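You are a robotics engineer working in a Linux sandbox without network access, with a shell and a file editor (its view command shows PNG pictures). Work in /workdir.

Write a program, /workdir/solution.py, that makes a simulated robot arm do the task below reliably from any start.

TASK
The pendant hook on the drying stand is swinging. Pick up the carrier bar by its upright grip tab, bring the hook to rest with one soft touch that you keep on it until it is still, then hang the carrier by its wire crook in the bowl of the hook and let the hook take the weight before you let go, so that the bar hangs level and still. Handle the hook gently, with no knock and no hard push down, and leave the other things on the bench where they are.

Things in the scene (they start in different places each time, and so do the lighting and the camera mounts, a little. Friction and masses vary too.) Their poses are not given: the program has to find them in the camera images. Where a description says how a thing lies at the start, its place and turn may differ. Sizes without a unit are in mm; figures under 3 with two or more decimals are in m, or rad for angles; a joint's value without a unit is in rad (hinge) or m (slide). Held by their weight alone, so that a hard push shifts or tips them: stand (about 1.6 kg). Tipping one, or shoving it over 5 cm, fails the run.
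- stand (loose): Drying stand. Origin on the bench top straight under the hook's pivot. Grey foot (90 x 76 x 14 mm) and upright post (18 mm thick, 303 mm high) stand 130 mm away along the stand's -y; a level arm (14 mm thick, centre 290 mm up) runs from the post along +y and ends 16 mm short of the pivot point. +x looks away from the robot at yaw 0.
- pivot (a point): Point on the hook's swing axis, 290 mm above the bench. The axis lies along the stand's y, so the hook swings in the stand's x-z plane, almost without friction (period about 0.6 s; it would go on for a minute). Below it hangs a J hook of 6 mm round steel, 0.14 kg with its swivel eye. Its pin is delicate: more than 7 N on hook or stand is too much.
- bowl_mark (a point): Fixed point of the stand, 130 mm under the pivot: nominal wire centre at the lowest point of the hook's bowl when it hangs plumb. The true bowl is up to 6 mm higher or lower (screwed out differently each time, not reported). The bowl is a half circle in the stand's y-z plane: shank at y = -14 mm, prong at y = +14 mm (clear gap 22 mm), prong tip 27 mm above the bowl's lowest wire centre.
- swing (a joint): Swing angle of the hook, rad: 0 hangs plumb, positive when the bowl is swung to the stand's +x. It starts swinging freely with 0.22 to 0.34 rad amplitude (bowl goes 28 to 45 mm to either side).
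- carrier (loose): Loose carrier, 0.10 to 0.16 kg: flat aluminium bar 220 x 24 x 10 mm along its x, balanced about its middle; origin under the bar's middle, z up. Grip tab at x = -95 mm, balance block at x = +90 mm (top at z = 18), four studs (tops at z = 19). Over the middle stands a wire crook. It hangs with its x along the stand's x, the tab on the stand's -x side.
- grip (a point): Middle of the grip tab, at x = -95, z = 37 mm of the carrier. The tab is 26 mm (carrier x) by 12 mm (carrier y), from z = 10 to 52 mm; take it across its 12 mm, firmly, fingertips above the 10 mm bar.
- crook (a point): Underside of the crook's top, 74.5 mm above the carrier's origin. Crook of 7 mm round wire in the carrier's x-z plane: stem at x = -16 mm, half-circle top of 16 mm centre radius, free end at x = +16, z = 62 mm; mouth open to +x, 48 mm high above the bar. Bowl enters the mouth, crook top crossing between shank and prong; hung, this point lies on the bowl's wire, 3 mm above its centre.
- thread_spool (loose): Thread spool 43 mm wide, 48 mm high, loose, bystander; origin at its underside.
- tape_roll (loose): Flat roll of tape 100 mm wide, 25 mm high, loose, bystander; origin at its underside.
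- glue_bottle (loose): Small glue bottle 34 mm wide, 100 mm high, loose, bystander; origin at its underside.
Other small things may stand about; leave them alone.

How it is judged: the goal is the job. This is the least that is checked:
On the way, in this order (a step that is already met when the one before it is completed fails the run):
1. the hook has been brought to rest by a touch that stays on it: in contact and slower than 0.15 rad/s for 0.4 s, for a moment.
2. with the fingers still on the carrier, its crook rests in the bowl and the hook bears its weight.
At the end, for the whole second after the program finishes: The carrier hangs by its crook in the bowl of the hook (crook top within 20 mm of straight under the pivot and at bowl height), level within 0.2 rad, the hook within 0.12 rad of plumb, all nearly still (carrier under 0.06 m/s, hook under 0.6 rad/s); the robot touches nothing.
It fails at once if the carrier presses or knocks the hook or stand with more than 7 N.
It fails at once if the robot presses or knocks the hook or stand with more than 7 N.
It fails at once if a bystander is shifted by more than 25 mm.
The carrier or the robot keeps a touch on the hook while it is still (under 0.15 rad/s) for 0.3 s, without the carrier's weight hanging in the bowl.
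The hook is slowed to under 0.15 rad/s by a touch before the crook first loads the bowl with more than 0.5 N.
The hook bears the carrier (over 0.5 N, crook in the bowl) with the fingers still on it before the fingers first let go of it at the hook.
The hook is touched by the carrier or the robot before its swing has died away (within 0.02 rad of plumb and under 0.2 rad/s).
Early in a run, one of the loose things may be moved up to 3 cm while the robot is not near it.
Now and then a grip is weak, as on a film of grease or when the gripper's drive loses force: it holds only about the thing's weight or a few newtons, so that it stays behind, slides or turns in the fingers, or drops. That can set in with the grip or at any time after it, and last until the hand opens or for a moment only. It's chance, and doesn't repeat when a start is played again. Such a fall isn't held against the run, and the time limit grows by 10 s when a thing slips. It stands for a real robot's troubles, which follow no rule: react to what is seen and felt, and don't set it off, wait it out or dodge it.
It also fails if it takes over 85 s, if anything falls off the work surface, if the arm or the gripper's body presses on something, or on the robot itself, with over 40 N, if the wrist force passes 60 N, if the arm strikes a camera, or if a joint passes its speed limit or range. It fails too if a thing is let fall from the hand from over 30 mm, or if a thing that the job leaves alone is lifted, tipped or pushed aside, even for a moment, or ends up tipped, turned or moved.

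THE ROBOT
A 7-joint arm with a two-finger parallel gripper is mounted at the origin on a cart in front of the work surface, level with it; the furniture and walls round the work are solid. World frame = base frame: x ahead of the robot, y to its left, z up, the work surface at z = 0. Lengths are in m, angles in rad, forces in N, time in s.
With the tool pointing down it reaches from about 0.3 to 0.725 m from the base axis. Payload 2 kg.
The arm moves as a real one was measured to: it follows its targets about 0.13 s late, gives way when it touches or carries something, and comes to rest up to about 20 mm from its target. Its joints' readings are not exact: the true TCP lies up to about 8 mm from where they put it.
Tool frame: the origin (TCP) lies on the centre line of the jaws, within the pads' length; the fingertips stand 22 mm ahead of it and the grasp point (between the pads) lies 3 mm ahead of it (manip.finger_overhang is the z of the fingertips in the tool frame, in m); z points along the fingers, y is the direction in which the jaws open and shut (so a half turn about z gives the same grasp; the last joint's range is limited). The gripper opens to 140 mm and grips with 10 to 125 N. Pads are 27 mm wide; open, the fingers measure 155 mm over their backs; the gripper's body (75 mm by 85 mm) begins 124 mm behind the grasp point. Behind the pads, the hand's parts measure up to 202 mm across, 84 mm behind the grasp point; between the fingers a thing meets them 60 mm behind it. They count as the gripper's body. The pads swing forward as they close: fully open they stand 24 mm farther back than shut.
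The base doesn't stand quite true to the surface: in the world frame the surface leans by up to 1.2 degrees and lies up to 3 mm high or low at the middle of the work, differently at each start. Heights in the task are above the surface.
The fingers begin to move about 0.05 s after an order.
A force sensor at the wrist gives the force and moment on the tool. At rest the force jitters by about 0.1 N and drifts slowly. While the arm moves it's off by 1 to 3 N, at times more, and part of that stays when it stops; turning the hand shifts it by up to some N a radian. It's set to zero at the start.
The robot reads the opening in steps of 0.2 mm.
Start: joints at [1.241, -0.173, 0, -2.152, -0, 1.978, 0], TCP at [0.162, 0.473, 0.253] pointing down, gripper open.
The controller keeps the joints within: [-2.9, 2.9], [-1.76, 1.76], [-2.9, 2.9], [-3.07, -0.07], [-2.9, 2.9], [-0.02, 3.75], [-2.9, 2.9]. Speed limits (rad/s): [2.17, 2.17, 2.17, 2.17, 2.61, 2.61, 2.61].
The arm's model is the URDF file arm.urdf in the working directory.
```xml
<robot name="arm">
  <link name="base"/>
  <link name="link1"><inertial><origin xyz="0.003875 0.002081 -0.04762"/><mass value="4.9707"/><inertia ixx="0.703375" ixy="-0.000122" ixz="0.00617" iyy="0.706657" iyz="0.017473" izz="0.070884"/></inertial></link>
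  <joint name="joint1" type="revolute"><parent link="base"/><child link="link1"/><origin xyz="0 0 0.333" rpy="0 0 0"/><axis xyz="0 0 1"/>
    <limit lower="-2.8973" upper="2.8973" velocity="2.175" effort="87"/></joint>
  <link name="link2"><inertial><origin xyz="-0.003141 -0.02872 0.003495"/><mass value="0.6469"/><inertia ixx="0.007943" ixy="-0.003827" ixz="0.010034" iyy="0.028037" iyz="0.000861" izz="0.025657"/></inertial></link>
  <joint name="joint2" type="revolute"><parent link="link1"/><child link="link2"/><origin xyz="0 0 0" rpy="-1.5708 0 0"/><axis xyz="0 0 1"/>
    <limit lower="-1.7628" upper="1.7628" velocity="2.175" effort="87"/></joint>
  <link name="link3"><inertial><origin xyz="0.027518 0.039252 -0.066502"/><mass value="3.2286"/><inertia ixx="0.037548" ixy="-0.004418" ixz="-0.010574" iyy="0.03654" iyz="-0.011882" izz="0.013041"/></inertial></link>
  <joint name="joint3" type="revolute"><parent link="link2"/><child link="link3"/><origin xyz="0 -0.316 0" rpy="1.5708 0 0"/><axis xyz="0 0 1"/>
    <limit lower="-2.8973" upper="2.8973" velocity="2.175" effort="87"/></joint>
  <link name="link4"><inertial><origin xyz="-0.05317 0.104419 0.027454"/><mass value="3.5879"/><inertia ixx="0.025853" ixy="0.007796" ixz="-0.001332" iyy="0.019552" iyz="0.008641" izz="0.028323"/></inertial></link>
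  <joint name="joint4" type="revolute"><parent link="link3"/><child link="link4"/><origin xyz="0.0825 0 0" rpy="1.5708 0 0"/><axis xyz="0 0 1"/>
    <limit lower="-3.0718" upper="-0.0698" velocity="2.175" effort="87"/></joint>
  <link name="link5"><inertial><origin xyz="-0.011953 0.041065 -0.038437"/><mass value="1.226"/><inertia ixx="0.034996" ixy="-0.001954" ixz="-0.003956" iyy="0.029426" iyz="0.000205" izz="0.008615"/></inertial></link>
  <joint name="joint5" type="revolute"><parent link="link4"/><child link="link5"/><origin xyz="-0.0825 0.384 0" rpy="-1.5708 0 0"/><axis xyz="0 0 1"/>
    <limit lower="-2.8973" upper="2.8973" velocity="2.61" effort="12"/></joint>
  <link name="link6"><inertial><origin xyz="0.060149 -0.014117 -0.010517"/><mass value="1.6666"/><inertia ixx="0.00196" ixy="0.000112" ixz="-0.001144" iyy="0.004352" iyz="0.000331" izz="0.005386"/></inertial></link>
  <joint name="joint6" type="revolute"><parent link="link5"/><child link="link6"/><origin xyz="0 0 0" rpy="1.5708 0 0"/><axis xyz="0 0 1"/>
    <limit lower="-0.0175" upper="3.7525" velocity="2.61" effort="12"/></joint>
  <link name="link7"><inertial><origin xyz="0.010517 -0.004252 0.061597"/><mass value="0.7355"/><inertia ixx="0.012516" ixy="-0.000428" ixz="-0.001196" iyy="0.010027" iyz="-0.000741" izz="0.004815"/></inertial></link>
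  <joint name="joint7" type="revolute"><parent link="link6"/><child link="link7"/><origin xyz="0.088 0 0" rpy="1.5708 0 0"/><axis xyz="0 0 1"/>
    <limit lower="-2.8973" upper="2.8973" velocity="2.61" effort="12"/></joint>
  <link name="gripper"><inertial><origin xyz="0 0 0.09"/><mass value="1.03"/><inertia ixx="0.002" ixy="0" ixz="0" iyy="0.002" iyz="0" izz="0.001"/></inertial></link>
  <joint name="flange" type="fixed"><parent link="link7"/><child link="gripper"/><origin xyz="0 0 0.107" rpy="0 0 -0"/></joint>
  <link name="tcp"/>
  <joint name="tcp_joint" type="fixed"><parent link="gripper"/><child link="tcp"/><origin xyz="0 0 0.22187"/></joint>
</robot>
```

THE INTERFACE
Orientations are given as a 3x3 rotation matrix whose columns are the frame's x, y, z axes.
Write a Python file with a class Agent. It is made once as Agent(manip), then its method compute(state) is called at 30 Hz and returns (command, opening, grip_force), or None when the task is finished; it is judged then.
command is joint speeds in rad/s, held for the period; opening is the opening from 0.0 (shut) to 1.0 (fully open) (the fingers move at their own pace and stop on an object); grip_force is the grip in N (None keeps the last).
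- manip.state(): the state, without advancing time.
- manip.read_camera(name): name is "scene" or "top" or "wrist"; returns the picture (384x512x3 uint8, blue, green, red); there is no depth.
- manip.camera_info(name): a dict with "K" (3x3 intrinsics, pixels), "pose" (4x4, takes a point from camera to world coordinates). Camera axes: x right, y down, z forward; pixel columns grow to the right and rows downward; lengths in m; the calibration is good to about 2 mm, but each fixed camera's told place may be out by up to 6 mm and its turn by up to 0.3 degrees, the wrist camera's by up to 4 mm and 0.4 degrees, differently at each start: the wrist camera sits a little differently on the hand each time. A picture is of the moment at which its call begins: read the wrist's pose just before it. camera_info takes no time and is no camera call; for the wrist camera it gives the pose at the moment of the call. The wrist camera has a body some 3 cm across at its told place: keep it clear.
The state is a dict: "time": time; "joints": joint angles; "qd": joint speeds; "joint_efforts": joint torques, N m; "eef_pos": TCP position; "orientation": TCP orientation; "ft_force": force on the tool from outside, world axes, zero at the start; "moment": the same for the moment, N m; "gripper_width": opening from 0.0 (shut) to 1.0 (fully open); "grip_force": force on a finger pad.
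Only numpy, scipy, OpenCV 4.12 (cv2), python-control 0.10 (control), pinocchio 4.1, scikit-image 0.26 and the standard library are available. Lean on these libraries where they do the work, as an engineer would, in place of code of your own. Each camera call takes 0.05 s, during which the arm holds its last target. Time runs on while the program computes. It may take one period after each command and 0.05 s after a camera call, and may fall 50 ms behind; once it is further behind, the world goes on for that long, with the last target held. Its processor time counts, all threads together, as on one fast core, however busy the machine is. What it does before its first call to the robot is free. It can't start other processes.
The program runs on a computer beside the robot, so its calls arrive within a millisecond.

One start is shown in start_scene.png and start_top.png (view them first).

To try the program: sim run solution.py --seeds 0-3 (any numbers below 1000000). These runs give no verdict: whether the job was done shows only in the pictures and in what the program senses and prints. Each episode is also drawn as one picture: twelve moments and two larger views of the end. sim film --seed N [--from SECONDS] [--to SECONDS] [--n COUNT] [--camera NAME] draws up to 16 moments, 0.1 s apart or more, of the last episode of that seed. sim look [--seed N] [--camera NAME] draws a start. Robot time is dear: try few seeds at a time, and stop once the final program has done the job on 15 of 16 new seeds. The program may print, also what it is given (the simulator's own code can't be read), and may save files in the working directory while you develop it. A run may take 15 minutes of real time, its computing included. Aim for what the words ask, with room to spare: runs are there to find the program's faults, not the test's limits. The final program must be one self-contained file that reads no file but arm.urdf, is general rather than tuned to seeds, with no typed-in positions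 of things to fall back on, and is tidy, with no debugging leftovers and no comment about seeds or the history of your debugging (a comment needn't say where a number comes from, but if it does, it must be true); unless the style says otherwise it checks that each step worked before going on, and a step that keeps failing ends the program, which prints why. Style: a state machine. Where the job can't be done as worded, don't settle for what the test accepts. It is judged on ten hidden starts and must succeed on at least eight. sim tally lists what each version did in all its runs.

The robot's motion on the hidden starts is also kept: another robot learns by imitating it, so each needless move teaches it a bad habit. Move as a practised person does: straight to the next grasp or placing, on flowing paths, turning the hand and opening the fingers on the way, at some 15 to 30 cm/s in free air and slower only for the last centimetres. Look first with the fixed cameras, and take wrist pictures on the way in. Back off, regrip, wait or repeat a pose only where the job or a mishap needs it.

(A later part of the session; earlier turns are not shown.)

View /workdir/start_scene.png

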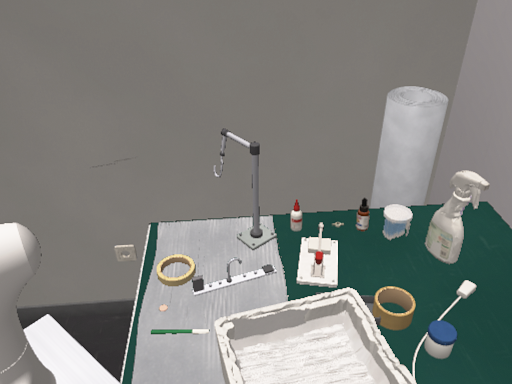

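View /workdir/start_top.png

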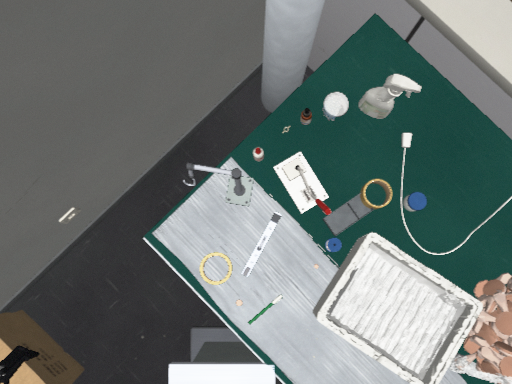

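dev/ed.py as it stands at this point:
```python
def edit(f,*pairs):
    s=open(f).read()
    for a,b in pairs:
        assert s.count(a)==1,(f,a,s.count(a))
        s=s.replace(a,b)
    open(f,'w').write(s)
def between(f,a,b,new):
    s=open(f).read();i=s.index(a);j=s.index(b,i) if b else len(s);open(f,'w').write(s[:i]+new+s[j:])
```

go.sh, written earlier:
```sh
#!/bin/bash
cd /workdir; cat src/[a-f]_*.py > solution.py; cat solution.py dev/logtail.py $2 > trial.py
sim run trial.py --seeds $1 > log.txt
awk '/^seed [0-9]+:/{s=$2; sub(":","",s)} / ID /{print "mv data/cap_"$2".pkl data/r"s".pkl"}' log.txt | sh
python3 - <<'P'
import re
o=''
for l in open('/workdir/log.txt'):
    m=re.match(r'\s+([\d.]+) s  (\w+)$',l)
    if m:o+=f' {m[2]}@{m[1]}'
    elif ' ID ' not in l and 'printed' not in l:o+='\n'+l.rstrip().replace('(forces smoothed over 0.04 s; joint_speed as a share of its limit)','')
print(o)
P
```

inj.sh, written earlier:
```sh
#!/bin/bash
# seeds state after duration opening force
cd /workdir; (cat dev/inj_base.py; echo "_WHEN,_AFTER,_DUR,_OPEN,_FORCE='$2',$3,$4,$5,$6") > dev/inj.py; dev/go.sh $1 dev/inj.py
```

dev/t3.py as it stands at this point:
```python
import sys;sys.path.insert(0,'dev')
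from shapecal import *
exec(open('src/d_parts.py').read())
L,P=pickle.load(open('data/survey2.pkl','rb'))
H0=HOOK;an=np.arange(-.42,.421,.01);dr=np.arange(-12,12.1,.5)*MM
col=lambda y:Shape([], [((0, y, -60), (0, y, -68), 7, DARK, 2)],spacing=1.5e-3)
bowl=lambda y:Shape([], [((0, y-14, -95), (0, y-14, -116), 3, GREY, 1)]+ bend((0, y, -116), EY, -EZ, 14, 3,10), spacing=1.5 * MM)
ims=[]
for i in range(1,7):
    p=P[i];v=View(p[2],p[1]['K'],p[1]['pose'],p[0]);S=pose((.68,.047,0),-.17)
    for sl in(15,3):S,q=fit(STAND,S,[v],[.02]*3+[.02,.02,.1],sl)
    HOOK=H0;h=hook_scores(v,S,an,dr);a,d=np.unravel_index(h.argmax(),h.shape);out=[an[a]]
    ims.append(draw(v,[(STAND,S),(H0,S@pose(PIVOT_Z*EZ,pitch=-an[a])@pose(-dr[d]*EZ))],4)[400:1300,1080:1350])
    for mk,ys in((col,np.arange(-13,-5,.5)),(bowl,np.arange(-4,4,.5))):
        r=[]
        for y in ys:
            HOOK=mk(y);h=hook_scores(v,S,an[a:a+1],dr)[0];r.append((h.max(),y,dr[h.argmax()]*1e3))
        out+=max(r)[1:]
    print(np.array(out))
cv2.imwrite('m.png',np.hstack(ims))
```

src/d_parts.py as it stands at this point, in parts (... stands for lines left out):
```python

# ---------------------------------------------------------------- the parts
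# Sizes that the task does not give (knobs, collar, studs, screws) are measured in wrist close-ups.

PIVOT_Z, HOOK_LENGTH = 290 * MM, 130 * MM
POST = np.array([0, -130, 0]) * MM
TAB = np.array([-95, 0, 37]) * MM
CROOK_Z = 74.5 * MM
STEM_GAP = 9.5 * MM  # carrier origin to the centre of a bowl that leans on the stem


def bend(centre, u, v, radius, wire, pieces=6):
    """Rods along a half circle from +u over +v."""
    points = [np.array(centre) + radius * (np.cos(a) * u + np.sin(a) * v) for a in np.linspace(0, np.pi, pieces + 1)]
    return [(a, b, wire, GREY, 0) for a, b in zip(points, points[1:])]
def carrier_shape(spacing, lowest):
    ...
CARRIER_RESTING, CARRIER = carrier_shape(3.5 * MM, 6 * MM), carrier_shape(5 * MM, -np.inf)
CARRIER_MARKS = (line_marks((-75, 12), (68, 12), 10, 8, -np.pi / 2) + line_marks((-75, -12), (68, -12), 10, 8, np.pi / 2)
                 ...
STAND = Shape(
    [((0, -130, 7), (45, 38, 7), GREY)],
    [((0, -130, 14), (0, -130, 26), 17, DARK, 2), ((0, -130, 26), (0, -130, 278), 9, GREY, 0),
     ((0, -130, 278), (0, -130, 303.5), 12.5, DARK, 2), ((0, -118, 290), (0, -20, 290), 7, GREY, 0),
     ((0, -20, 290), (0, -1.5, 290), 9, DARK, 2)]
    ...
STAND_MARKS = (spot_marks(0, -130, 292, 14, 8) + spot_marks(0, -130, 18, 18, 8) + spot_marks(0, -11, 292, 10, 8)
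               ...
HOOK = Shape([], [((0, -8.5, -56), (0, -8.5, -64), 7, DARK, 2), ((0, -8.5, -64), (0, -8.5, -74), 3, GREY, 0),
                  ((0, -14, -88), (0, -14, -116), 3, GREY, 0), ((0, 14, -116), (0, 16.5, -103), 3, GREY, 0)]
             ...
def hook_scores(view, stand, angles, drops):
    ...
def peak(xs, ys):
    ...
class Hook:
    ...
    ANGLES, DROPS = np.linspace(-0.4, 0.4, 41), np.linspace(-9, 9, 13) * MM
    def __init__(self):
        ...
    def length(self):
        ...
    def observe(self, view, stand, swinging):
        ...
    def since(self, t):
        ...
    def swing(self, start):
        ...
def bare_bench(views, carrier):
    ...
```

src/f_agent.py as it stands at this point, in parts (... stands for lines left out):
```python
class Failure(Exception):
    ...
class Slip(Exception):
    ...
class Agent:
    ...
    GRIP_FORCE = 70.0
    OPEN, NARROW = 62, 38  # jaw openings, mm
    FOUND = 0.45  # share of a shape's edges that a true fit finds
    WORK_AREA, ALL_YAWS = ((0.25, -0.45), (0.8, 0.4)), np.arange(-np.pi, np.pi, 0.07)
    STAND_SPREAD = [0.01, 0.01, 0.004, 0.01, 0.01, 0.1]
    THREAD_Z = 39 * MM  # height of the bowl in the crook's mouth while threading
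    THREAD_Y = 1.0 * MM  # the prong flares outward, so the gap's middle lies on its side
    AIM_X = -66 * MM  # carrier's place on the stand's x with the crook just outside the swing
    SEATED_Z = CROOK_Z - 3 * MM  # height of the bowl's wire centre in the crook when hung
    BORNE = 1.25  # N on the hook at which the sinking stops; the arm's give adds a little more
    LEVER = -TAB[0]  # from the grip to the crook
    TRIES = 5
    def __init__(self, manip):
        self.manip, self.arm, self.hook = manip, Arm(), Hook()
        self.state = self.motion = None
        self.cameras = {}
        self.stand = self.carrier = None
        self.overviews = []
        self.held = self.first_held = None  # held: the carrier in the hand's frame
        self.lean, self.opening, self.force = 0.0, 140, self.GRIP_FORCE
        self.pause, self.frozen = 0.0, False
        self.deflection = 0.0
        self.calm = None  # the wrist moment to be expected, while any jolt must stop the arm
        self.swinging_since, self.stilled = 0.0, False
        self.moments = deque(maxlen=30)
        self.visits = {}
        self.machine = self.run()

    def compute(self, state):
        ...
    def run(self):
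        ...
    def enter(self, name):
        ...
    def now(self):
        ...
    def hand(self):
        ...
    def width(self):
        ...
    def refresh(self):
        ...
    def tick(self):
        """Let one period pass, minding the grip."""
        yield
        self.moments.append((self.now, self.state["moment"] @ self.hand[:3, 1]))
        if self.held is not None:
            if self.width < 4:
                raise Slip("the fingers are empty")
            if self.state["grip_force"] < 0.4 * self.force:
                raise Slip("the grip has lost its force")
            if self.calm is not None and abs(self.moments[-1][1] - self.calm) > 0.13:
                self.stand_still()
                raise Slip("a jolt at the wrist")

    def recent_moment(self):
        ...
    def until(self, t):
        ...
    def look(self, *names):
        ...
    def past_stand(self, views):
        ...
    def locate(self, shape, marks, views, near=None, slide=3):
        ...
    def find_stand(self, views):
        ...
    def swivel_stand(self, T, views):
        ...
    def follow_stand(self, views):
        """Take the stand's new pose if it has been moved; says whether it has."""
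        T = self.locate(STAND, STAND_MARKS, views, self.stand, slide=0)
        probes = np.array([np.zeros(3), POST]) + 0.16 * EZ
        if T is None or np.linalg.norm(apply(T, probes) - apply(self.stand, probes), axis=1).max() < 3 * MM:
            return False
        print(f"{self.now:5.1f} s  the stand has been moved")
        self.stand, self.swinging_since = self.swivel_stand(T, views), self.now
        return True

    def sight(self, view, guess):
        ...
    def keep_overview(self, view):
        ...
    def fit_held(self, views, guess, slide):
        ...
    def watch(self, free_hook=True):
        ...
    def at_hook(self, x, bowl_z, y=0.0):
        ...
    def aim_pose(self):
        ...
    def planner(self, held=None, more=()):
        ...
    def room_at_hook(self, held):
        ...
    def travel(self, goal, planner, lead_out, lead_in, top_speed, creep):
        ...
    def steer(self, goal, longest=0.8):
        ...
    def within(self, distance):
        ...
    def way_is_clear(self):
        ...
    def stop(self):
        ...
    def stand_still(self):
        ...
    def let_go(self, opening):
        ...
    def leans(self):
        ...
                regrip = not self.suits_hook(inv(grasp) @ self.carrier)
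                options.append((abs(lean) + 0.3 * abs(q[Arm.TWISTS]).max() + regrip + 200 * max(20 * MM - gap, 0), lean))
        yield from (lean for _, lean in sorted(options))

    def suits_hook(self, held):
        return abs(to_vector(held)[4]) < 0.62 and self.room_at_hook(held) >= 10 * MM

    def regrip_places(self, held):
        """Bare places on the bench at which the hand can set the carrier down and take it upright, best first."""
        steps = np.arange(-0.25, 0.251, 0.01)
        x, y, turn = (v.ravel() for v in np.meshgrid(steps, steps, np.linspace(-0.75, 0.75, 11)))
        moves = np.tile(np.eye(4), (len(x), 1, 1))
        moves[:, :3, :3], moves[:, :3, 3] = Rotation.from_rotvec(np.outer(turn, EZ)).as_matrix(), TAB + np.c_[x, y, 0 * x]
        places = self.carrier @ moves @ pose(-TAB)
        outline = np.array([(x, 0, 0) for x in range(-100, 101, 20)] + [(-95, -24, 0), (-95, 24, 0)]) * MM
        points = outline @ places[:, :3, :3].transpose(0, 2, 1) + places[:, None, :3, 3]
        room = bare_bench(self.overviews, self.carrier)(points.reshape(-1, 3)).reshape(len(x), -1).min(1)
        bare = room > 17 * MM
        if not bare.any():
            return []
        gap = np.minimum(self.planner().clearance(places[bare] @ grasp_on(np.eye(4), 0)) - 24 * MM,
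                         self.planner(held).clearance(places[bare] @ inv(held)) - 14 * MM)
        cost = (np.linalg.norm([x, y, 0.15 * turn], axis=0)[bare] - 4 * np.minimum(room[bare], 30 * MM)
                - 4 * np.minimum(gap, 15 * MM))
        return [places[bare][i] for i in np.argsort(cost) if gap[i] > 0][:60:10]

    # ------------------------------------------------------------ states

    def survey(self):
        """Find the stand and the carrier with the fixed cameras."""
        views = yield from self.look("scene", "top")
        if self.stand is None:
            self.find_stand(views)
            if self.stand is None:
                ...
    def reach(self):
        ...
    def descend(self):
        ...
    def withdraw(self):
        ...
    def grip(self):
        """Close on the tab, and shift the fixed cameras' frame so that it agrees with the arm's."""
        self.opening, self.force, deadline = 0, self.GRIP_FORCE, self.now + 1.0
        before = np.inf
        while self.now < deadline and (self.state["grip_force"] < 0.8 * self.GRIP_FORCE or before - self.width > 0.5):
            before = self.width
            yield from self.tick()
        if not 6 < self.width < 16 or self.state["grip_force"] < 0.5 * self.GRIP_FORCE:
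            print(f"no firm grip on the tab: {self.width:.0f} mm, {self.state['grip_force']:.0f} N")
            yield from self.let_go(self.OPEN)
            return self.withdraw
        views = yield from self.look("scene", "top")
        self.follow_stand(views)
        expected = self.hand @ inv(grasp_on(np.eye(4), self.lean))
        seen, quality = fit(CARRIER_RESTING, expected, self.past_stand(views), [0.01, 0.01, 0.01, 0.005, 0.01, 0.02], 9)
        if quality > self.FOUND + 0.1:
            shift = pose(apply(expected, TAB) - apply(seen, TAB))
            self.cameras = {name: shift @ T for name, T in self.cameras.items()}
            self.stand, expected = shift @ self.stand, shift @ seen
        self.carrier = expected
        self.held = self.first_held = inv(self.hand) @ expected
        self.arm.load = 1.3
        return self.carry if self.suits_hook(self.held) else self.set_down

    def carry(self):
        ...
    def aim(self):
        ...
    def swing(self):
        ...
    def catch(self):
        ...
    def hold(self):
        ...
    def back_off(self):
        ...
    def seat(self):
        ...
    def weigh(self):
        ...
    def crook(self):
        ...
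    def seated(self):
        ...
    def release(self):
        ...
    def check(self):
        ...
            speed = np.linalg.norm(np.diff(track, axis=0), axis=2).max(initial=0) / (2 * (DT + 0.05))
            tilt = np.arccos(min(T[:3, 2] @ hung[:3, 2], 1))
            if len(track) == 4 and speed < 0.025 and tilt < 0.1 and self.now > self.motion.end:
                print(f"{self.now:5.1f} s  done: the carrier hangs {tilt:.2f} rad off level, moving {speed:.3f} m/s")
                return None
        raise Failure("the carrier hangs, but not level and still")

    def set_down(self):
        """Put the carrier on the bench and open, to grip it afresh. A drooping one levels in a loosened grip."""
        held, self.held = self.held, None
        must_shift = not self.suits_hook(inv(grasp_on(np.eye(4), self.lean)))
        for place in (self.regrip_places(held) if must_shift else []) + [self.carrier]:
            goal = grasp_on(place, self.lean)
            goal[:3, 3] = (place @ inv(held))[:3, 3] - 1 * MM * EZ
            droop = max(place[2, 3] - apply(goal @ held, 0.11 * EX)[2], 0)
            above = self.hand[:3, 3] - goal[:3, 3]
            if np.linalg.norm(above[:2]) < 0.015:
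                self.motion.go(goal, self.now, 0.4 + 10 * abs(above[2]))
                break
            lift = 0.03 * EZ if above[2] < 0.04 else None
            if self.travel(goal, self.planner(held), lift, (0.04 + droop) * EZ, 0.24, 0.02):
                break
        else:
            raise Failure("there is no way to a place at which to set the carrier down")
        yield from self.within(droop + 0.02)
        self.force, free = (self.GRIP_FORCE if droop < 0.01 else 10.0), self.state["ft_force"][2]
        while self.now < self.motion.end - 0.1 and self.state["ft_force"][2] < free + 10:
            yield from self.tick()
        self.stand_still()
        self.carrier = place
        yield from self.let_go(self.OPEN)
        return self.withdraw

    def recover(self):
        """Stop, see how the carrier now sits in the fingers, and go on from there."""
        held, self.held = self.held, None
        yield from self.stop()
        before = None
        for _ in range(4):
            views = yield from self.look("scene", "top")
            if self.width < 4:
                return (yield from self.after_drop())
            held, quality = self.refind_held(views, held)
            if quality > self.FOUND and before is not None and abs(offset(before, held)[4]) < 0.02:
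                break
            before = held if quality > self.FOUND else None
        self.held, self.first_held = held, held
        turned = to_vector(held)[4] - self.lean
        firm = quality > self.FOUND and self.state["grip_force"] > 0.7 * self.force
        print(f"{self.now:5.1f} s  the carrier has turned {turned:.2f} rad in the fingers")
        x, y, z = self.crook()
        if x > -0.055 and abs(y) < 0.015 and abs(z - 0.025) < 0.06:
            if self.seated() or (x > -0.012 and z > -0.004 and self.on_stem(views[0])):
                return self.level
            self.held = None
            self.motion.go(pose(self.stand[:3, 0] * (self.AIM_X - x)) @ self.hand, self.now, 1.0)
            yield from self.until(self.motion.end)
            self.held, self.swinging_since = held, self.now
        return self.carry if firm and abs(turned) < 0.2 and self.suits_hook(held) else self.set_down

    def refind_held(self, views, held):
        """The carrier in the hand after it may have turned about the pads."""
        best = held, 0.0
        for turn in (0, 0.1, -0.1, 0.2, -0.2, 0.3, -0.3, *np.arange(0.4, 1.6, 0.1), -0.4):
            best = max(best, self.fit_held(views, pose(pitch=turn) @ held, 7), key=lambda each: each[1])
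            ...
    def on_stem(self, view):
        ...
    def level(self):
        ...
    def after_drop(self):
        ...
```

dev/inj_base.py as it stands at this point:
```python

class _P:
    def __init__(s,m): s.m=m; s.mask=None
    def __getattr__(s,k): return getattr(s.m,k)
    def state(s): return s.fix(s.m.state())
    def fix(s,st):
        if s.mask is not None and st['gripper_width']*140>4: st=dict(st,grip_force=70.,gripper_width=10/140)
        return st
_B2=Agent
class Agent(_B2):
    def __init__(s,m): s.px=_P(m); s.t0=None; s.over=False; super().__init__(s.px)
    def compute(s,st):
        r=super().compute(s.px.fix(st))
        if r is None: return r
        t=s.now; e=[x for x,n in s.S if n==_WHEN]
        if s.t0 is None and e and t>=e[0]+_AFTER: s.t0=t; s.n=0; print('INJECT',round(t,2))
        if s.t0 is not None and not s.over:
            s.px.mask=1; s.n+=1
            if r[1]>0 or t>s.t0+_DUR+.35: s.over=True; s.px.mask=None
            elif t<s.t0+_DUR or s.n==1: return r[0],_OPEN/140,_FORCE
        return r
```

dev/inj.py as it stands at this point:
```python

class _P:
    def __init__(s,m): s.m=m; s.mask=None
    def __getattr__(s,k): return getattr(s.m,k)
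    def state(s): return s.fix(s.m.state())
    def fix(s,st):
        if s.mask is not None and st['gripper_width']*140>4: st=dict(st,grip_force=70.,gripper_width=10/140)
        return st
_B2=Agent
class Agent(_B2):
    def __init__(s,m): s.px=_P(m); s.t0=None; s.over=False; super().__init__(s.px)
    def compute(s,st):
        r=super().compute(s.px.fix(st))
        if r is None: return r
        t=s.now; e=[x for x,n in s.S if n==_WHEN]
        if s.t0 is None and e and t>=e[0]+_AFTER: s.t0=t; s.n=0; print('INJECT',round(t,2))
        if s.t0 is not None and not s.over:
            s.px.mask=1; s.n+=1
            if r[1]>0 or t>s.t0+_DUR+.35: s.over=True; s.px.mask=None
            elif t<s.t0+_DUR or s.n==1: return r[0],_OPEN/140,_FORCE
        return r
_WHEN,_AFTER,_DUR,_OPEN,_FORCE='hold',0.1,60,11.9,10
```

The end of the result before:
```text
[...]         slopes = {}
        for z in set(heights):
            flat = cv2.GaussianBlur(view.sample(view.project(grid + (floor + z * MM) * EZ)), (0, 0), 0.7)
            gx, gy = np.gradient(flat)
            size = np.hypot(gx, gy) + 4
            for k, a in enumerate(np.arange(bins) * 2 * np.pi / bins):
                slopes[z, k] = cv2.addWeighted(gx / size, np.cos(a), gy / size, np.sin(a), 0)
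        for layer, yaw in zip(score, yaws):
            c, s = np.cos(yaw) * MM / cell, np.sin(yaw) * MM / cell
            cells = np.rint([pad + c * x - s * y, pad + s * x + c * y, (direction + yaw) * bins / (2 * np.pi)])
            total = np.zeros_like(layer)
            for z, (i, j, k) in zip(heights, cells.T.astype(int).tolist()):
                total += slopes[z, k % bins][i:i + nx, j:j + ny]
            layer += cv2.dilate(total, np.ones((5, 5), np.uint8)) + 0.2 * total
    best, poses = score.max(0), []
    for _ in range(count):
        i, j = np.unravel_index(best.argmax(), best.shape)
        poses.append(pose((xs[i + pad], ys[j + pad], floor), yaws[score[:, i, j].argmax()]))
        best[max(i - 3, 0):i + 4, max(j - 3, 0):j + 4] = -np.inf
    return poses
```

```bash
cd /workdir && cp -r src src_bak1 && python3 - <<'P'
import sys; sys.path.insert(0,'dev')
from ed import *
f='src/f_agent.py'
edit('src/d_parts.py',("CROOK_Z = 74.5 * MM\n","TOE = np.array([110, 0, 0]) * MM  # the bar's far bottom edge\nCROOK_Z = 74.5 * MM\n"))
between(f,"        outline = np.array([(x, 0, 0) for x in range(-100","        if not bare.any():",
'''        room = self.room_round(places)
        bare = room > self.BARE
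''')
edit(f,("    def regrip_places(self, held):",'''    def room_round(self, places):
        """How far the carrier and the open fingers would be from other things, at each of the places."""
        outline = np.array([(x, 0, 0) for x in range(-100, 101, 20)] + [(-95, -24, 0), (-95, 24, 0)]) * MM
        points = outline @ places[:, :3, :3].transpose(0, 2, 1) + places[:, None, :3, 3]
        return bare_bench(self.overviews, self.carrier)(points.reshape(-1, 3)).reshape(len(places), -1).min(1)

    def regrip_places(self, held):'''),
("    TRIES = 5\n","    BARE = 17 * MM  # free bench wanted round the bar's centre line\n    TRIES = 5\n"),
("    # ------------------------------------------------------------ states\n",'''    def droop(self, held):
        return max(to_vector(held)[4] - self.lean, 0.0)

    def on_arc(self, place, held, droop):
        """Hand pose with the carrier's far end at its place on the bench and the bar raised by `droop`."""
        H = grasp_on(place, self.lean)
        H[:3, 3] = apply(place @ pose(TOE, pitch=droop), inv(held)[:3, 3] - TOE) - 1 * MM * EZ
        return H

    # ------------------------------------------------------------ states
'''))
between(f,"    def set_down(self):","    def recover(self):",'''    def set_down(self):
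        """Take the carrier to a bare place on the bench, to be gripped afresh there."""
        held, self.held = self.held, None
        sits = inv(self.carrier) @ self.hand @ held
        x, y, z = apply(sits, TOE)
        if self.droop(held) > 0.15 and z < 0.05:  # its far end is on the bench, or may be propped on something
            here = self.carrier @ pose((x, y, 0), yaw_of(sits)) @ pose(-TOE)
            near_start = np.linalg.norm((x, y) - TOE[:2]) < 0.025
            if near_start or (self.room_round(here[None])[0] > self.BARE
                              and self.planner().clearance(grasp_on(here, self.lean)) > 25 * MM):
                place = self.carrier if near_start else here
                self.motion.go(self.on_arc(place, held, self.droop(held)), self.refresh(), 0.4 + 10 * abs(z))
                return (yield from self.lay_down(place, held))
            self.motion.go(pose((self.carrier[2, 3] + 0.24 - self.hand[2, 3]) * EZ) @ self.hand, self.refresh(), 0.8)
            yield from self.until(self.motion.end)
            held, _ = self.refind_held((yield from self.look("scene", "top")), held)
        must_shift = not self.suits_hook(inv(grasp_on(np.eye(4), self.lean)))
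        for place in (self.regrip_places(held) if must_shift else []) + [self.carrier]:
            goal = self.on_arc(place, held, self.droop(held))
            above = self.hand[:3, 3] - goal[:3, 3]
            if np.linalg.norm(above[:2]) < 0.015:
                self.motion.go(goal, self.refresh(), 0.4 + 10 * abs(above[2]))
            elif not self.travel(goal, self.planner(held), 0.03 * EZ if above[2] < 0.04 else None, 0.04 * EZ, 0.24, 0.02):
                continue
            return (yield from self.lay_down(place, held))
        raise Failure("there is no way to a place at which to set the carrier down")

    def lay_down(self, place, held):
        """Lower a drooping carrier about its far end, easing the grip if it does not turn in it; then open."""
        droop, end = self.droop(held), self.on_arc(place, held, 0)
        if droop > 0.02:
            top, span = self.on_arc(place, held, droop)[:3, 3], 0.5 + 1.3 * droop
            self.motion.add(self.motion.end - 0.2, span, lambda t: np.r_[
                self.on_arc(place, held, droop * (1 - ease(t / span)))[:3, 3] - top, np.zeros(5)])
        free = self.state["ft_force"][2]
        while self.now < self.motion.end - 0.1:
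            yield from self.tick()
            pressed, landed = self.state["ft_force"][2] - free, self.hand[2, 3] < end[2, 3] + 0.012
            if self.width < 4:
                yield from self.stop()
                return (yield from self.after_drop())
            if pressed > 10 and landed:
                break
            if pressed > 25:
                raise Failure("the carrier met something on its way down to the bench")
            if pressed > 5 and droop > 0.02:
                self.force = 10.0
        self.stand_still()
        self.carrier = place
        yield from self.let_go(self.OPEN)
        return self.withdraw

''')
P
dev/inj.sh 17 carry 1.0 60 11.9 10
```

```text

seed 17: ran (26.94 s, 1.21 s of it while the program computed)
  peaks : {'wrist_N': 9.2, 'joint_speed': 0.36} survey@0.0 reach@0.2 descend@2.8 grip@4.1 carry@4.5
    INJECT 5.59
      6.0 s  slip: the carrier is not where it was in the fingers recover@6.0
      6.7 s  the carrier has turned 0.65 rad in the fingers set_down@6.7 withdraw@13.3 survey@13.9 reach@14.1 descend@14.2 grip@15.3 carry@15.7 aim@17.5 catch@18.0 hold@19.5 seat@20.3 weigh@21.7
     23.0 s  the crook rests in the bowl, which takes 1.5 N off the hand release@23.0 check@23.7
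     25.5 s  done: the carrier hangs 0.03 rad off level, moving 0.024 m/s
seed 17 drawn, picture: /workdir/pics/film_46_17.png
1 run
```

```bash
cd /workdir && sim film --seed 17 --from 6.6 --to 14.1 --n 16 --camera scene
```

```text
picture: /workdir/pics/part_5_17.png
```

View /workdir/pics/part_5_17.png

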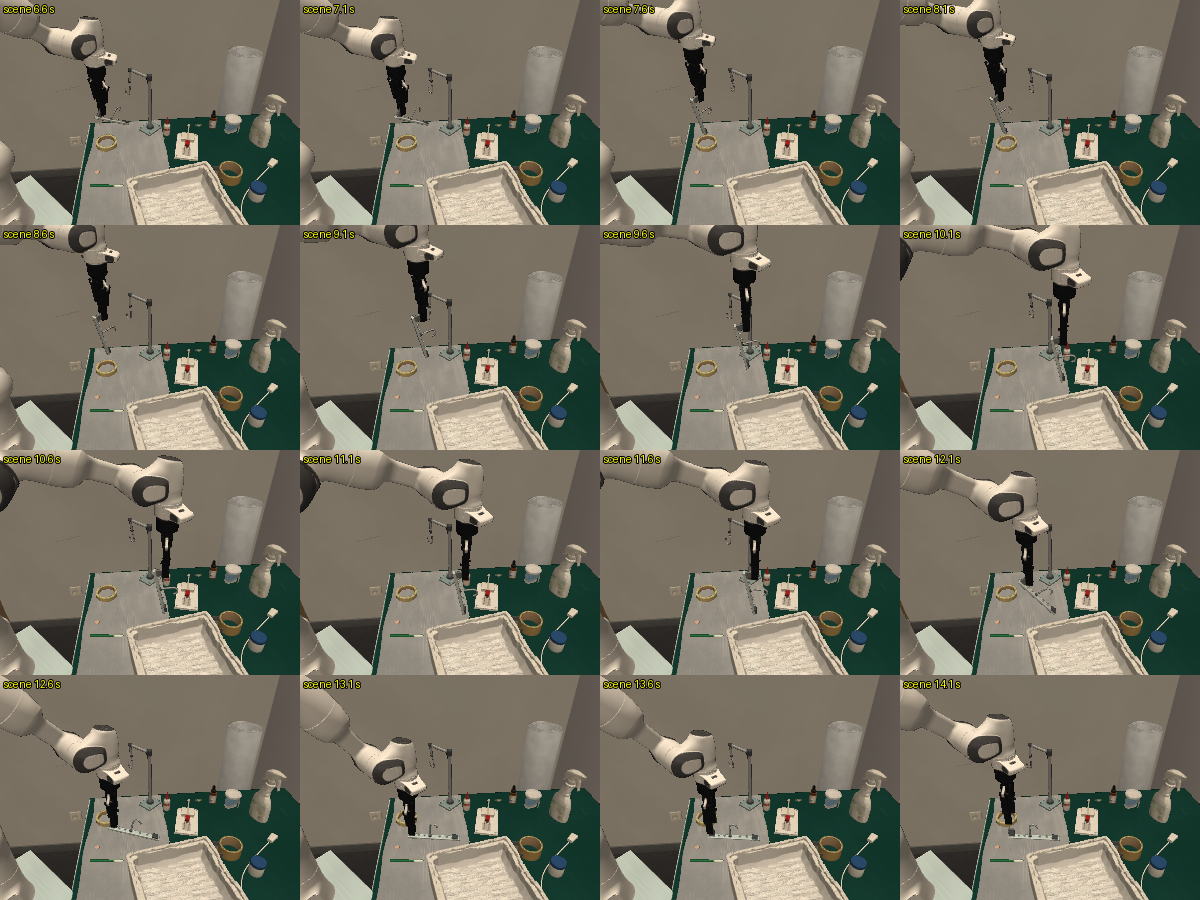

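```bash
cd /workdir && dev/inj.sh 18 aim 0.3 60 11.9 10; dev/go.sh 11,28,54,59
```

```text

seed 18: ran (30.03 s, 2.13 s of it while the program computed)
  peaks : {'wrist_N': 4.73, 'joint_speed': 0.43} survey@0.0 reach@0.2 descend@2.6 grip@4.0 carry@4.3 aim@6.5
    INJECT 6.85 catch@7.0 hold@7.8
      8.0 s  slip: the carrier is not where it was in the fingers recover@8.0
      9.6 s  the carrier has turned 1.14 rad in the fingers set_down@9.6 withdraw@17.2 survey@17.8 reach@18.0 descend@18.1 grip@19.2 carry@19.6 aim@21.8 catch@22.1 hold@23.9 seat@24.7 weigh@26.1
     27.3 s  the crook rests in the bowl, which takes 1.8 N off the hand release@27.3 check@28.0
     28.6 s  done: the carrier hangs 0.01 rad off level, moving 0.023 m/s
seed 18 drawn, picture: /workdir/pics/film_47_18.png
1 run

seed 11: ran (21.08 s, 1.08 s of it while the program computed)
  peaks : {'wrist_N': 4.3, 'joint_speed': 0.39} survey@0.0 reach@0.2 descend@2.9 grip@4.4
      4.8 s  the stand has been moved set_down@4.8 withdraw@8.1 survey@8.7
      8.8 s  the stand has been moved reach@8.8 descend@8.9 grip@10.4 carry@10.8 aim@12.6 catch@13.1 hold@15.0 seat@15.8 weigh@17.1
     18.4 s  the crook rests in the bowl, which takes 1.6 N off the hand release@18.4 check@19.0
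     19.7 s  done: the carrier hangs 0.03 rad off level, moving 0.015 m/s
seed 28: ran (14.46 s, 0.51 s of it while the program computed)
  peaks : {'wrist_N': 3.08, 'joint_speed': 0.52} survey@0.0 reach@0.2 descend@2.8 grip@4.2 carry@4.6 aim@6.4 catch@6.9 hold@8.4 seat@9.2 weigh@10.6
     11.8 s  the crook rests in the bowl, which takes 2.7 N off the hand release@11.8 check@12.4
     13.1 s  done: the carrier hangs 0.01 rad off level, moving 0.019 m/s
seed 54: ran (27.18 s, 1.47 s of it while the program computed)
  peaks : {'wrist_N': 2.95, 'joint_speed': 0.41} survey@0.0 reach@0.2 reach@2.5 descend@3.9 grip@5.2 set_down@5.6
      6.9 s  the carrier has left the fingers withdraw@7.4 survey@8.0 reach@8.2 descend@8.3 grip@10.0 set_down@10.4 withdraw@13.4 survey@14.0 reach@14.1 descend@14.2 grip@16.3 carry@16.7 aim@18.5 catch@19.0 hold@20.9 seat@21.8 weigh@23.1
     24.5 s  the crook rests in the bowl, which takes 1.7 N off the hand release@24.5 check@25.1
     25.8 s  done: the carrier hangs 0.01 rad off level, moving 0.017 m/s
seed 59: ran (14.96 s, 0.64 s of it while the program computed)
  peaks : {'wrist_N': 3.31, 'joint_speed': 0.45} survey@0.0 reach@0.2 descend@2.9 grip@4.3 carry@4.7 aim@7.3 catch@7.8 hold@8.9 seat@9.8 weigh@11.1
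     12.2 s  the crook rests in the bowl, which takes 1.6 N off the hand release@12.2 check@12.9
     13.6 s  done: the carrier hangs 0.01 rad off level, moving 0.018 m/s
seed 11 drawn, picture: /workdir/pics/film_51_11.png
seed 28 drawn, picture: /workdir/pics/film_51_28.png
seed 54 drawn, picture: /workdir/pics/film_51_54.png
seed 59 drawn, picture: /workdir/pics/film_51_59.png
4 run
```

```bash
cd /workdir && sim film --seed 54 --from 4.8 --to 9.3 --n 16 --camera scene; python3 - <<'P'
import pickle,numpy as np
np.set_printoptions(suppress=True,linewidth=200)
d=pickle.load(open('data/r54.pkl','rb'))
for l in d['L']:
    if 5.2<l['time']<7.3: print(f"{l['time']:.2f} w={l['gripper_width']*140:.1f} g={l['grip_force']:.1f} p={np.round(l['eef_pos'],3)} F={np.round(l['ft_force'],1)} M={np.round(l['moment'],2)}")
d=pickle.load(open('data/r11.pkl','rb'))
for f in d['F']:
    if f[1]=='STAND': print(round(f[0],2),np.round(f[3][:3,3]*1000,1),round(np.arctan2(f[3][1,0],f[3][0,0]),3),round(f[4],2))
P
```

View /workdir/pics/film_51_11.png

```text
picture: /workdir/pics/part_6_54.png
5.23 w=35.7 g=0.0 p=[ 0.517 -0.017  0.042] F=[ 0.3  3.5 -1.9] M=[1.65 0.98 0.02]
5.27 w=28.0 g=0.0 p=[ 0.517 -0.017  0.042] F=[ 0.3  3.3 -2.2] M=[1.67 1.01 0.01]
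5.30 w=19.9 g=0.0 p=[ 0.517 -0.017  0.042] F=[ 0.   3.4 -1.8] M=[1.65 1.   0.01]
5.33 w=11.6 g=8.4 p=[ 0.517 -0.017  0.042] F=[ 0.   3.1 -1.2] M=[1.46 0.84 0.07]
5.37 w=9.8 g=69.9 p=[ 0.518 -0.017  0.042] F=[ 0.2  3.5 -2.1] M=[1.74 0.95 0.16]
5.40 w=9.8 g=69.9 p=[ 0.518 -0.017  0.042] F=[-0.   3.2 -2.4] M=[1.78 1.09 0.01]
5.43 w=9.8 g=69.9 p=[ 0.518 -0.017  0.042] F=[-0.1  3.4 -2.4] M=[ 1.78  1.1  -0.  ]
5.52 w=9.8 g=69.9 p=[ 0.518 -0.017  0.042] F=[ 0.2  3.5 -2.4] M=[1.78 1.08 0.  ]
5.92 w=11.9 g=4.3 p=[ 0.518 -0.017  0.042] F=[ 0.5  3.4 -2. ] M=[ 1.71  1.03 -0.01]
5.96 w=11.9 g=4.3 p=[ 0.518 -0.016  0.042] F=[ 0.3  3.1 -2.4] M=[ 1.73  1.09 -0.05]
5.99 w=11.9 g=4.3 p=[ 0.518 -0.016  0.042] F=[ 0.1  3.1 -2.7] M=[ 1.73  1.11 -0.08]
6.03 w=11.9 g=4.2 p=[ 0.518 -0.016  0.043] F=[ 0.   3.1 -2.7] M=[ 1.73  1.14 -0.08]
6.06 w=11.9 g=4.2 p=[ 0.518 -0.016  0.043] F=[ 0.2  3.4 -2.6] M=[ 1.75  1.13 -0.05]
6.09 w=11.9 g=4.1 p=[ 0.519 -0.016  0.045] F=[ 0.5  2.9 -2.4] M=[ 1.76  1.13 -0.03]
6.12 w=11.9 g=4.0 p=[ 0.519 -0.016  0.046] F=[ 0.9  3.2 -2.2] M=[ 1.76  1.12 -0.03]
6.16 w=11.9 g=3.8 p=[ 0.519 -0.015  0.049] F=[ 0.6  2.3 -2.1] M=[ 1.73  1.11 -0.03]
6.19 w=11.9 g=3.6 p=[ 0.519 -0.015  0.051] F=[ 0.6  2.  -1.8] M=[ 1.7   1.07 -0.01]
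6.22 w=11.9 g=3.3 p=[ 0.519 -0.015  0.055] F=[-0.   2.  -0.8] M=[1.67 1.03 0.01]
6.26 w=11.9 g=3.0 p=[ 0.519 -0.014  0.058] F=[ 1.6  2.8 -0.5] M=[1.62 0.87 0.14]
6.29 w=11.9 g=2.8 p=[ 0.518 -0.013  0.061] F=[ 1.4  2.8 -0.7] M=[1.59 0.94 0.04]
6.33 w=11.7 g=3.2 p=[ 0.517 -0.012  0.064] F=[ 0.6  1.2 -0.4] M=[ 1.56  0.94 -0.01]
6.36 w=11.7 g=3.9 p=[ 0.517 -0.011  0.067] F=[-0.2  1.4 -1.1] M=[ 1.64  0.97 -0.03]
6.39 w=11.7 g=4.1 p=[ 0.516 -0.009  0.069] F=[ 0.1  1.8 -0.4] M=[ 1.64  0.99 -0.07]
6.42 w=11.6 g=4.1 p=[ 0.516 -0.007  0.071] F=[ 0.2  2.5 -1.2] M=[ 1.7   1.   -0.08]
6.46 w=11.6 g=4.1 p=[ 0.516 -0.005  0.073] F=[-0.2  3.4 -1.2] M=[ 1.78  1.02 -0.08]
6.49 w=11.4 g=4.1 p=[ 0.516 -0.003  0.074] F=[-0.   3.8 -2.6] M=[ 1.87  1.03 -0.08]
6.53 w=10.9 g=4.1 p=[ 0.517 -0.     0.076] F=[-0.9  3.4 -3.7] M=[ 1.95  1.04 -0.08]
6.56 w=9.1 g=3.3 p=[0.519 0.003 0.078] F=[-0.8  3.6 -2.9] M=[ 1.93  1.04 -0.08]
6.59 w=1.0 g=0.0 p=[0.521 0.005 0.08 ] F=[-1.6  3.2 -3.4] M=[ 1.93  1.   -0.06]
6.62 w=0.2 g=0.0 p=[0.524 0.008 0.082] F=[-0.1  2.8 -2.8] M=[1.91 0.92 0.02]
6.66 w=0.0 g=0.0 p=[0.527 0.011 0.084] F=[ 1.2  3.5 -1.9] M=[1.87 0.82 0.1 ]
6.69 w=0.0 g=0.0 p=[0.529 0.013 0.086] F=[ 0.8  3.4 -1.8] M=[1.88 0.82 0.13]
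6.72 w=0.0 g=0.0 p=[0.531 0.015 0.088] F=[ 1.2  3.9 -2.2] M=[1.9  0.83 0.13]
6.76 w=0.0 g=0.0 p=[0.532 0.017 0.089] F=[ 1.2  4.  -1.8] M=[1.91 0.82 0.13]
6.79 w=0.0 g=0.0 p=[0.533 0.018 0.089] F=[ 1.3  3.8 -1.5] M=[1.92 0.83 0.11]
6.83 w=0.0 g=0.0 p=[0.534 0.018 0.089] F=[ 1.2  3.6 -1.6] M=[1.93 0.84 0.1 ]
6.86 w=0.0 g=0.0 p=[0.534 0.018 0.089] F=[ 0.9  3.3 -1.5] M=[1.94 0.86 0.07]
6.89 w=0.0 g=0.0 p=[0.534 0.018 0.089] F=[ 0.7  3.  -1.9] M=[1.97 0.87 0.08]
6.92 w=0.0 g=0.0 p=[0.534 0.018 0.088] F=[-0.   2.6 -2.3] M=[ 1.95  0.94 -0.07]
6.96 w=2.3 g=0.0 p=[0.534 0.018 0.088] F=[ 0.3  2.5 -1.8] M=[ 1.92  0.9  -0.03]
6.99 w=9.9 g=0.0 p=[0.534 0.018 0.088] F=[ 0.3  2.8 -2. ] M=[1.94 0.88 0.03]
7.03 w=18.3 g=0.0 p=[0.534 0.018 0.088] F=[ 0.3  2.7 -1.8] M=[1.91 0.88 0.  ]
7.06 w=26.6 g=0.0 p=[0.534 0.018 0.088] F=[ 0.3  2.8 -1.5] M=[1.92 0.88 0.  ]
7.09 w=34.9 g=0.0 p=[0.534 0.018 0.088] F=[ 0.4  2.8 -1.8] M=[1.92 0.88 0.01]
7.12 w=43.2 g=0.0 p=[0.533 0.018 0.088] F=[ 0.5  2.9 -1.7] M=[1.93 0.88 0.01]
7.16 w=51.5 g=0.0 p=[0.533 0.018 0.088] F=[ 0.3  3.1 -1.7] M=[1.92 0.89 0.  ]
7.19 w=59.7 g=0.0 p=[0.533 0.018 0.088] F=[ 0.2  3.2 -1.8] M=[1.92 0.88 0.01]
7.22 w=61.8 g=0.0 p=[0.533 0.018 0.088] F=[ 0.3  3.1 -1.8] M=[1.93 0.88 0.01]
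7.26 w=61.9 g=0.0 p=[0.533 0.018 0.088] F=[ 0.2  2.9 -1.7] M=[1.93 0.88 0.01]
7.29 w=61.9 g=0.0 p=[0.533 0.018 0.088] F=[ 0.3  2.9 -1.7] M=[1.92 0.88 0.01]
0.03 [481.8  25.5  -4.8] -0.232 0.76
0.03 [483.4  25.2  -4.2] -0.233 0.76
0.03 [480.   26.3  -5.1] -0.231 0.75
0.03 [ 442.6 -118.     1.8] 2.911 0.28
0.03 [482.   25.5  -4.9] -0.233 0.76
0.03 [482.   25.5  -4.9] -0.233 0.76
0.03 [482.   25.5  -4.9] -0.233 0.76
0.03 [482.2  25.7  -4.8] -0.234 0.76
0.03 [481.9  25.9  -4.9] -0.231 0.74
0.03 [483.3  26.3  -4.8] -0.233 0.76
2.03 [483.3  26.3  -4.8] -0.233 0.75
2.8 [482.9  26.5  -4.8] -0.23 0.74
4.68 [483.9  27.7  -7.1] -0.229 0.78
4.68 [484.3  28.2  -8. ] -0.229 0.78
4.68 [484.5  28.3  -8.2] -0.23 0.78
4.68 [484.1  28.1  -7.9] -0.229 0.78
4.68 [484.3  28.7  -8.3] -0.229 0.78
4.68 [484.3  28.2  -7.7] -0.228 0.78
8.69 [488.9  12.8  -4.9] -0.23 0.76
8.69 [489.1  12.9  -5. ] -0.23 0.76
8.69 [489.2  12.8  -5. ] -0.231 0.76
8.69 [489.   12.8  -4.9] -0.23 0.76
8.69 [489.2  13.   -4.9] -0.231 0.76
8.69 [488.8  13.   -4.7] -0.229 0.76
10.68 [489.2  12.8  -4.9] -0.232 0.74
11.38 [494.2  14.   -9.2] -0.234 0.75
11.74 [494.   14.   -9.3] -0.232 0.75
12.11 [493.9  14.   -9.1] -0.232 0.76
12.47 [493.8  14.1  -9.1] -0.231 0.76
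12.64 [494.   14.   -9.1] -0.233 0.76
```

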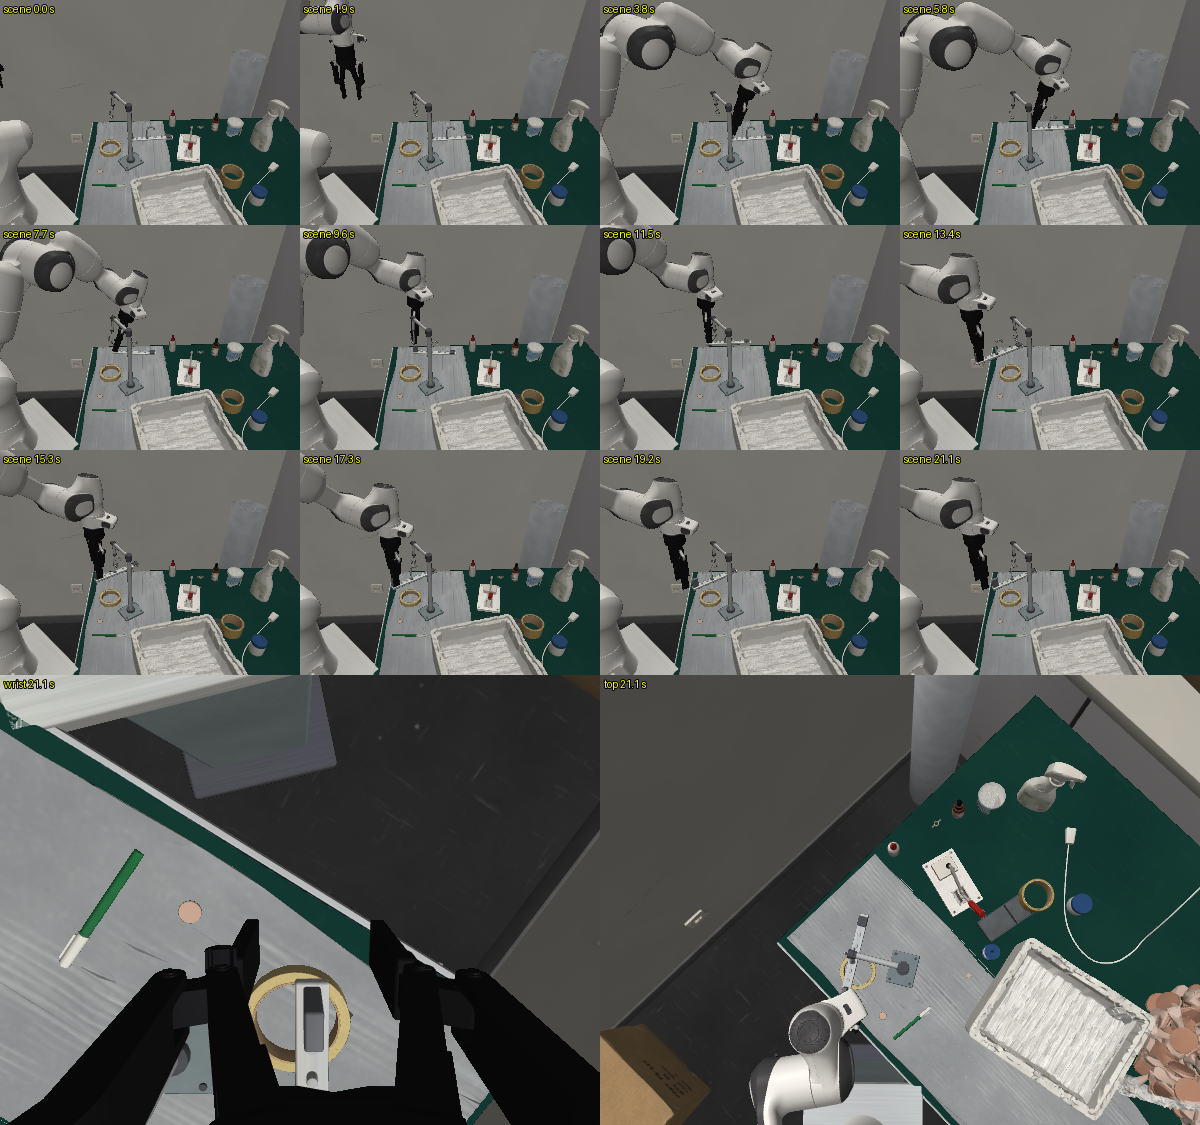

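```bash
cd /workdir && python3 - <<'P'
import sys; sys.path.insert(0,'dev')
from ed import *
f='src/f_agent.py'
edit(f,
('''            if self.state["grip_force"] < 0.4 * self.force:
                raise Slip("the grip has lost its force")
''','''            if self.firm and self.state["grip_force"] < 0.4 * self.force:
                raise Slip("the grip has lost its force")
'''),
("        self.pause, self.frozen = 0.0, False\n","        self.firm = False  # whether the grip had its full force when last judged\n        self.pause, self.frozen = 0.0, False\n"),
("np.linalg.norm(apply(T, probes) - apply(self.stand, probes), axis=1).max() < 3 * MM:",
 "np.hypot(*(apply(T, probes) - apply(self.stand, probes)).T[:2]).max() < 3 * MM:"),
("0, self.GRIP_FORCE, self.now + 1.0\n","0, self.GRIP_FORCE, self.now + 0.3 + self.width / 200\n"),
('''        if not 6 < self.width < 16 or self.state["grip_force"] < 0.5 * self.GRIP_FORCE:
            print(f"no firm grip on the tab: {self.width:.0f} mm, {self.state['grip_force']:.0f} N")
            yield from self.let_go(self.OPEN)
            return self.withdraw
''','''        on_tab, self.firm = 6 < self.width < 16, self.state["grip_force"] > 0.5 * self.GRIP_FORCE
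        if not (on_tab and self.firm):
            print(f"no firm grip on the tab: {self.width:.0f} mm, {self.state['grip_force']:.0f} N")
            yield from self.let_go(self.NARROW if on_tab else self.OPEN)
            return self.grip if on_tab else self.withdraw
'''),
('''        firm = quality > self.FOUND and self.state["grip_force"] > 0.7 * self.force
''','''        self.firm = quality > self.FOUND and self.state["grip_force"] > 0.7 * self.force
'''),
("if firm and abs(turned)","if self.firm and abs(turned)"),
)
between(f,"    def droop(self, held):","    # ------------------------------------------------------------ states",'''    def droop(self):
        """How far the carrier's far end has sunk in the fingers, as an angle."""
        return max(to_vector(self.held)[4] - self.lean, 0.0)

    def on_arc(self, place, droop):
        """Hand pose with the carrier's far end at its place on the bench and the bar raised by `droop`."""
        H = grasp_on(place, self.lean)
        H[:3, 3] = apply(place @ pose(TOE, pitch=droop), inv(self.held)[:3, 3] - TOE) - 1 * MM * EZ
        return H

''')
between(f,"    def set_down(self):","    def recover(self):",'''    def set_down(self):
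        """Head for a bare place on the bench, to grip the carrier afresh there."""
        sits = inv(self.carrier) @ self.hand @ self.held
        x, y, z = apply(sits, TOE)
        if self.droop() > 0.15 and z < 0.05:  # the far end is on the bench, or may be propped on something
            here = self.carrier @ pose((x, y, 0), yaw_of(sits)) @ pose(-TOE)
            near_start = np.linalg.norm((x, y) - TOE[:2]) < 0.025
            if near_start or (self.room_round(here[None])[0] > self.BARE
                              and self.planner().clearance(grasp_on(here, self.lean)) > 25 * MM):
                self.place = self.carrier if near_start else here
                self.motion.go(self.on_arc(self.place, self.droop()), self.refresh(), 0.4 + 10 * abs(z))
                return self.lay_down
            self.motion.go(pose((self.carrier[2, 3] + 0.24 - self.hand[2, 3]) * EZ) @ self.hand, self.refresh(), 0.8)
            yield from self.until(self.motion.end)
            self.held, _ = self.refind_held((yield from self.look("scene", "top")), self.held)
        shift = self.firm and not self.suits_hook(inv(grasp_on(np.eye(4), self.lean)))
        for self.place in (self.regrip_places(self.held) if shift else []) + [self.carrier]:
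            goal = self.on_arc(self.place, self.droop())
            above = self.hand[:3, 3] - goal[:3, 3]
            if np.linalg.norm(above[:2]) < 0.015:
                self.motion.go(goal, self.refresh(), 0.3 + 10 * abs(above[2]))
                return self.lay_down
            lift = 0.03 * EZ if above[2] < 0.04 else None
            if self.travel(goal, self.planner(self.held), lift, 0.04 * EZ, 0.24, 0.02):
                return self.lay_down
        raise Failure("there is no way to a place at which to set the carrier down")

    def lay_down(self):
        """Land the carrier and open. A drooping one is lowered about its far end, in an eased grip if need be."""
        droop, end = self.droop(), self.on_arc(self.place, 0)
        if droop > 0.02:
            arc = CubicSpline(np.linspace(0, 1, 8), [self.on_arc(self.place, a)[:3, 3] for a in np.linspace(droop, 0, 8)])
            span = 0.5 + 1.3 * droop
            self.motion.add(self.motion.end - 0.2, span, lambda t: np.r_[arc(ease(t / span)) - arc(0), np.zeros(5)])
        free = self.state["ft_force"][2]
        while self.now < self.motion.end - 0.1:
            yield from self.tick()
            pressed = self.state["ft_force"][2] - free
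            if pressed > 10 and self.hand[2, 3] < end[2, 3] + 0.012:
                break
            if pressed > 25:
                raise Failure("the carrier met something on its way down to the bench")
            if pressed > 5 and droop > 0.02:
                self.force = 10.0
        self.stand_still()
        slid = np.linalg.norm(end[:3, 3] - grasp_on(self.place, self.lean)[:3, 3])
        fingers_in_place = self.place is self.carrier and droop < 0.1 and slid < 4 * MM
        self.carrier = self.place
        yield from self.let_go(self.NARROW if fingers_in_place else self.OPEN)
        return self.grip if fingers_in_place else self.withdraw

''')
edit(f,("        self.stand = self.carrier = None\n","        self.stand = self.carrier = None  # carrier: where it last stood on the bench\n        self.place = None  # where it is to be set down\n"))
P
sed -i 's/if s.mask is not None and st/if _HIDE and s.mask is not None and st/' dev/inj_base.py
sed -i 's/_OPEN,_FORCE=/_OPEN,_FORCE,_HIDE=/; s/\$5,\$6")/$5,$6,${7:-1}")/' dev/inj.sh; cat dev/inj.sh
dev/inj.sh 20 carry 0.0 60 11.95 10 0; dev/inj.sh 21 hold 0.3 60 11.95 10 0;  dev/inj.sh 22 carry 1.2 60 11.95 10 0
```

```text
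#!/bin/bash
# seeds state after duration opening force
cd /workdir; (cat dev/inj_base.py; echo "_WHEN,_AFTER,_DUR,_OPEN,_FORCE,_HIDE='$2',$3,$4,$5,$6,${7:-1}") > dev/inj.py; dev/go.sh $1 dev/inj.py

seed 20: ran (17.36 s, 1.01 s of it while the program computed)
  peaks : {'wrist_N': 5.62, 'joint_speed': 0.43} survey@0.0 reach@0.2 descend@2.7 grip@4.0 carry@4.5
    INJECT 4.52
      4.5 s  slip: the grip has lost its force recover@4.5
      5.4 s  the carrier has turned 0.01 rad in the fingers set_down@5.4 lay_down@5.7 grip@6.0 carry@6.4 aim@8.6 catch@9.1 hold@11.0 seat@11.8 weigh@13.1
     14.3 s  the crook rests in the bowl, which takes 1.4 N off the hand release@14.3 check@15.0
     16.0 s  done: the carrier hangs 0.02 rad off level, moving 0.019 m/s
seed 20 drawn, picture: /workdir/pics/film_52_20.png
1 run

seed 21: ran (41.57 s, 2.27 s of it while the program computed)
  peaks : {'wrist_N': 10.63, 'joint_speed': 0.71} survey@0.0 reach@0.2 descend@2.8 grip@4.2 carry@4.6 aim@6.4 catch@7.2 hold@8.7
    INJECT 8.99
      9.1 s  slip: the grip has lost its force recover@9.1
     10.1 s  the carrier has turned 0.33 rad in the fingers level@10.1 hold@11.4
    the hook is not resting on the stem back_off@12.3 aim@13.5
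     13.6 s  slip: the carrier is not where it was in the fingers recover@13.6
     14.3 s  the carrier has turned 0.87 rad in the fingers set_down@14.3 lay_down@14.3 withdraw@19.1 survey@19.7 reach@19.8 descend@20.0 grip@21.3 carry@21.7 aim@23.7 catch@24.8 hold@26.2
    the hook is not resting on the stem back_off@29.2 aim@30.4 catch@31.6 hold@33.5
    the hook is not resting on the stem back_off@35.6 aim@36.9 catch@38.1 hold@39.8
seed 21 drawn, picture: /workdir/pics/film_53_21.png
1 run

seed 22: ran (25.8 s, 1.2 s of it while the program computed)
  peaks : {'wrist_N': 5.49, 'joint_speed': 0.34} survey@0.0 reach@0.2 descend@2.7 grip@4.0 carry@4.4
    INJECT 5.63
      5.7 s  slip: the grip has lost its force recover@5.7
      6.5 s  the carrier has turned 0.61 rad in the fingers set_down@6.5 lay_down@7.9 withdraw@13.0 survey@13.6 reach@13.7 descend@13.8 grip@15.0 carry@15.4 aim@17.2 catch@17.7 hold@19.5 seat@20.4 weigh@21.7
     23.1 s  the crook rests in the bowl, which takes 1.8 N off the hand release@23.1 check@23.7
     24.4 s  done: the carrier hangs 0.01 rad off level, moving 0.019 m/s
seed 22 drawn, picture: /workdir/pics/film_54_22.png
1 run
```

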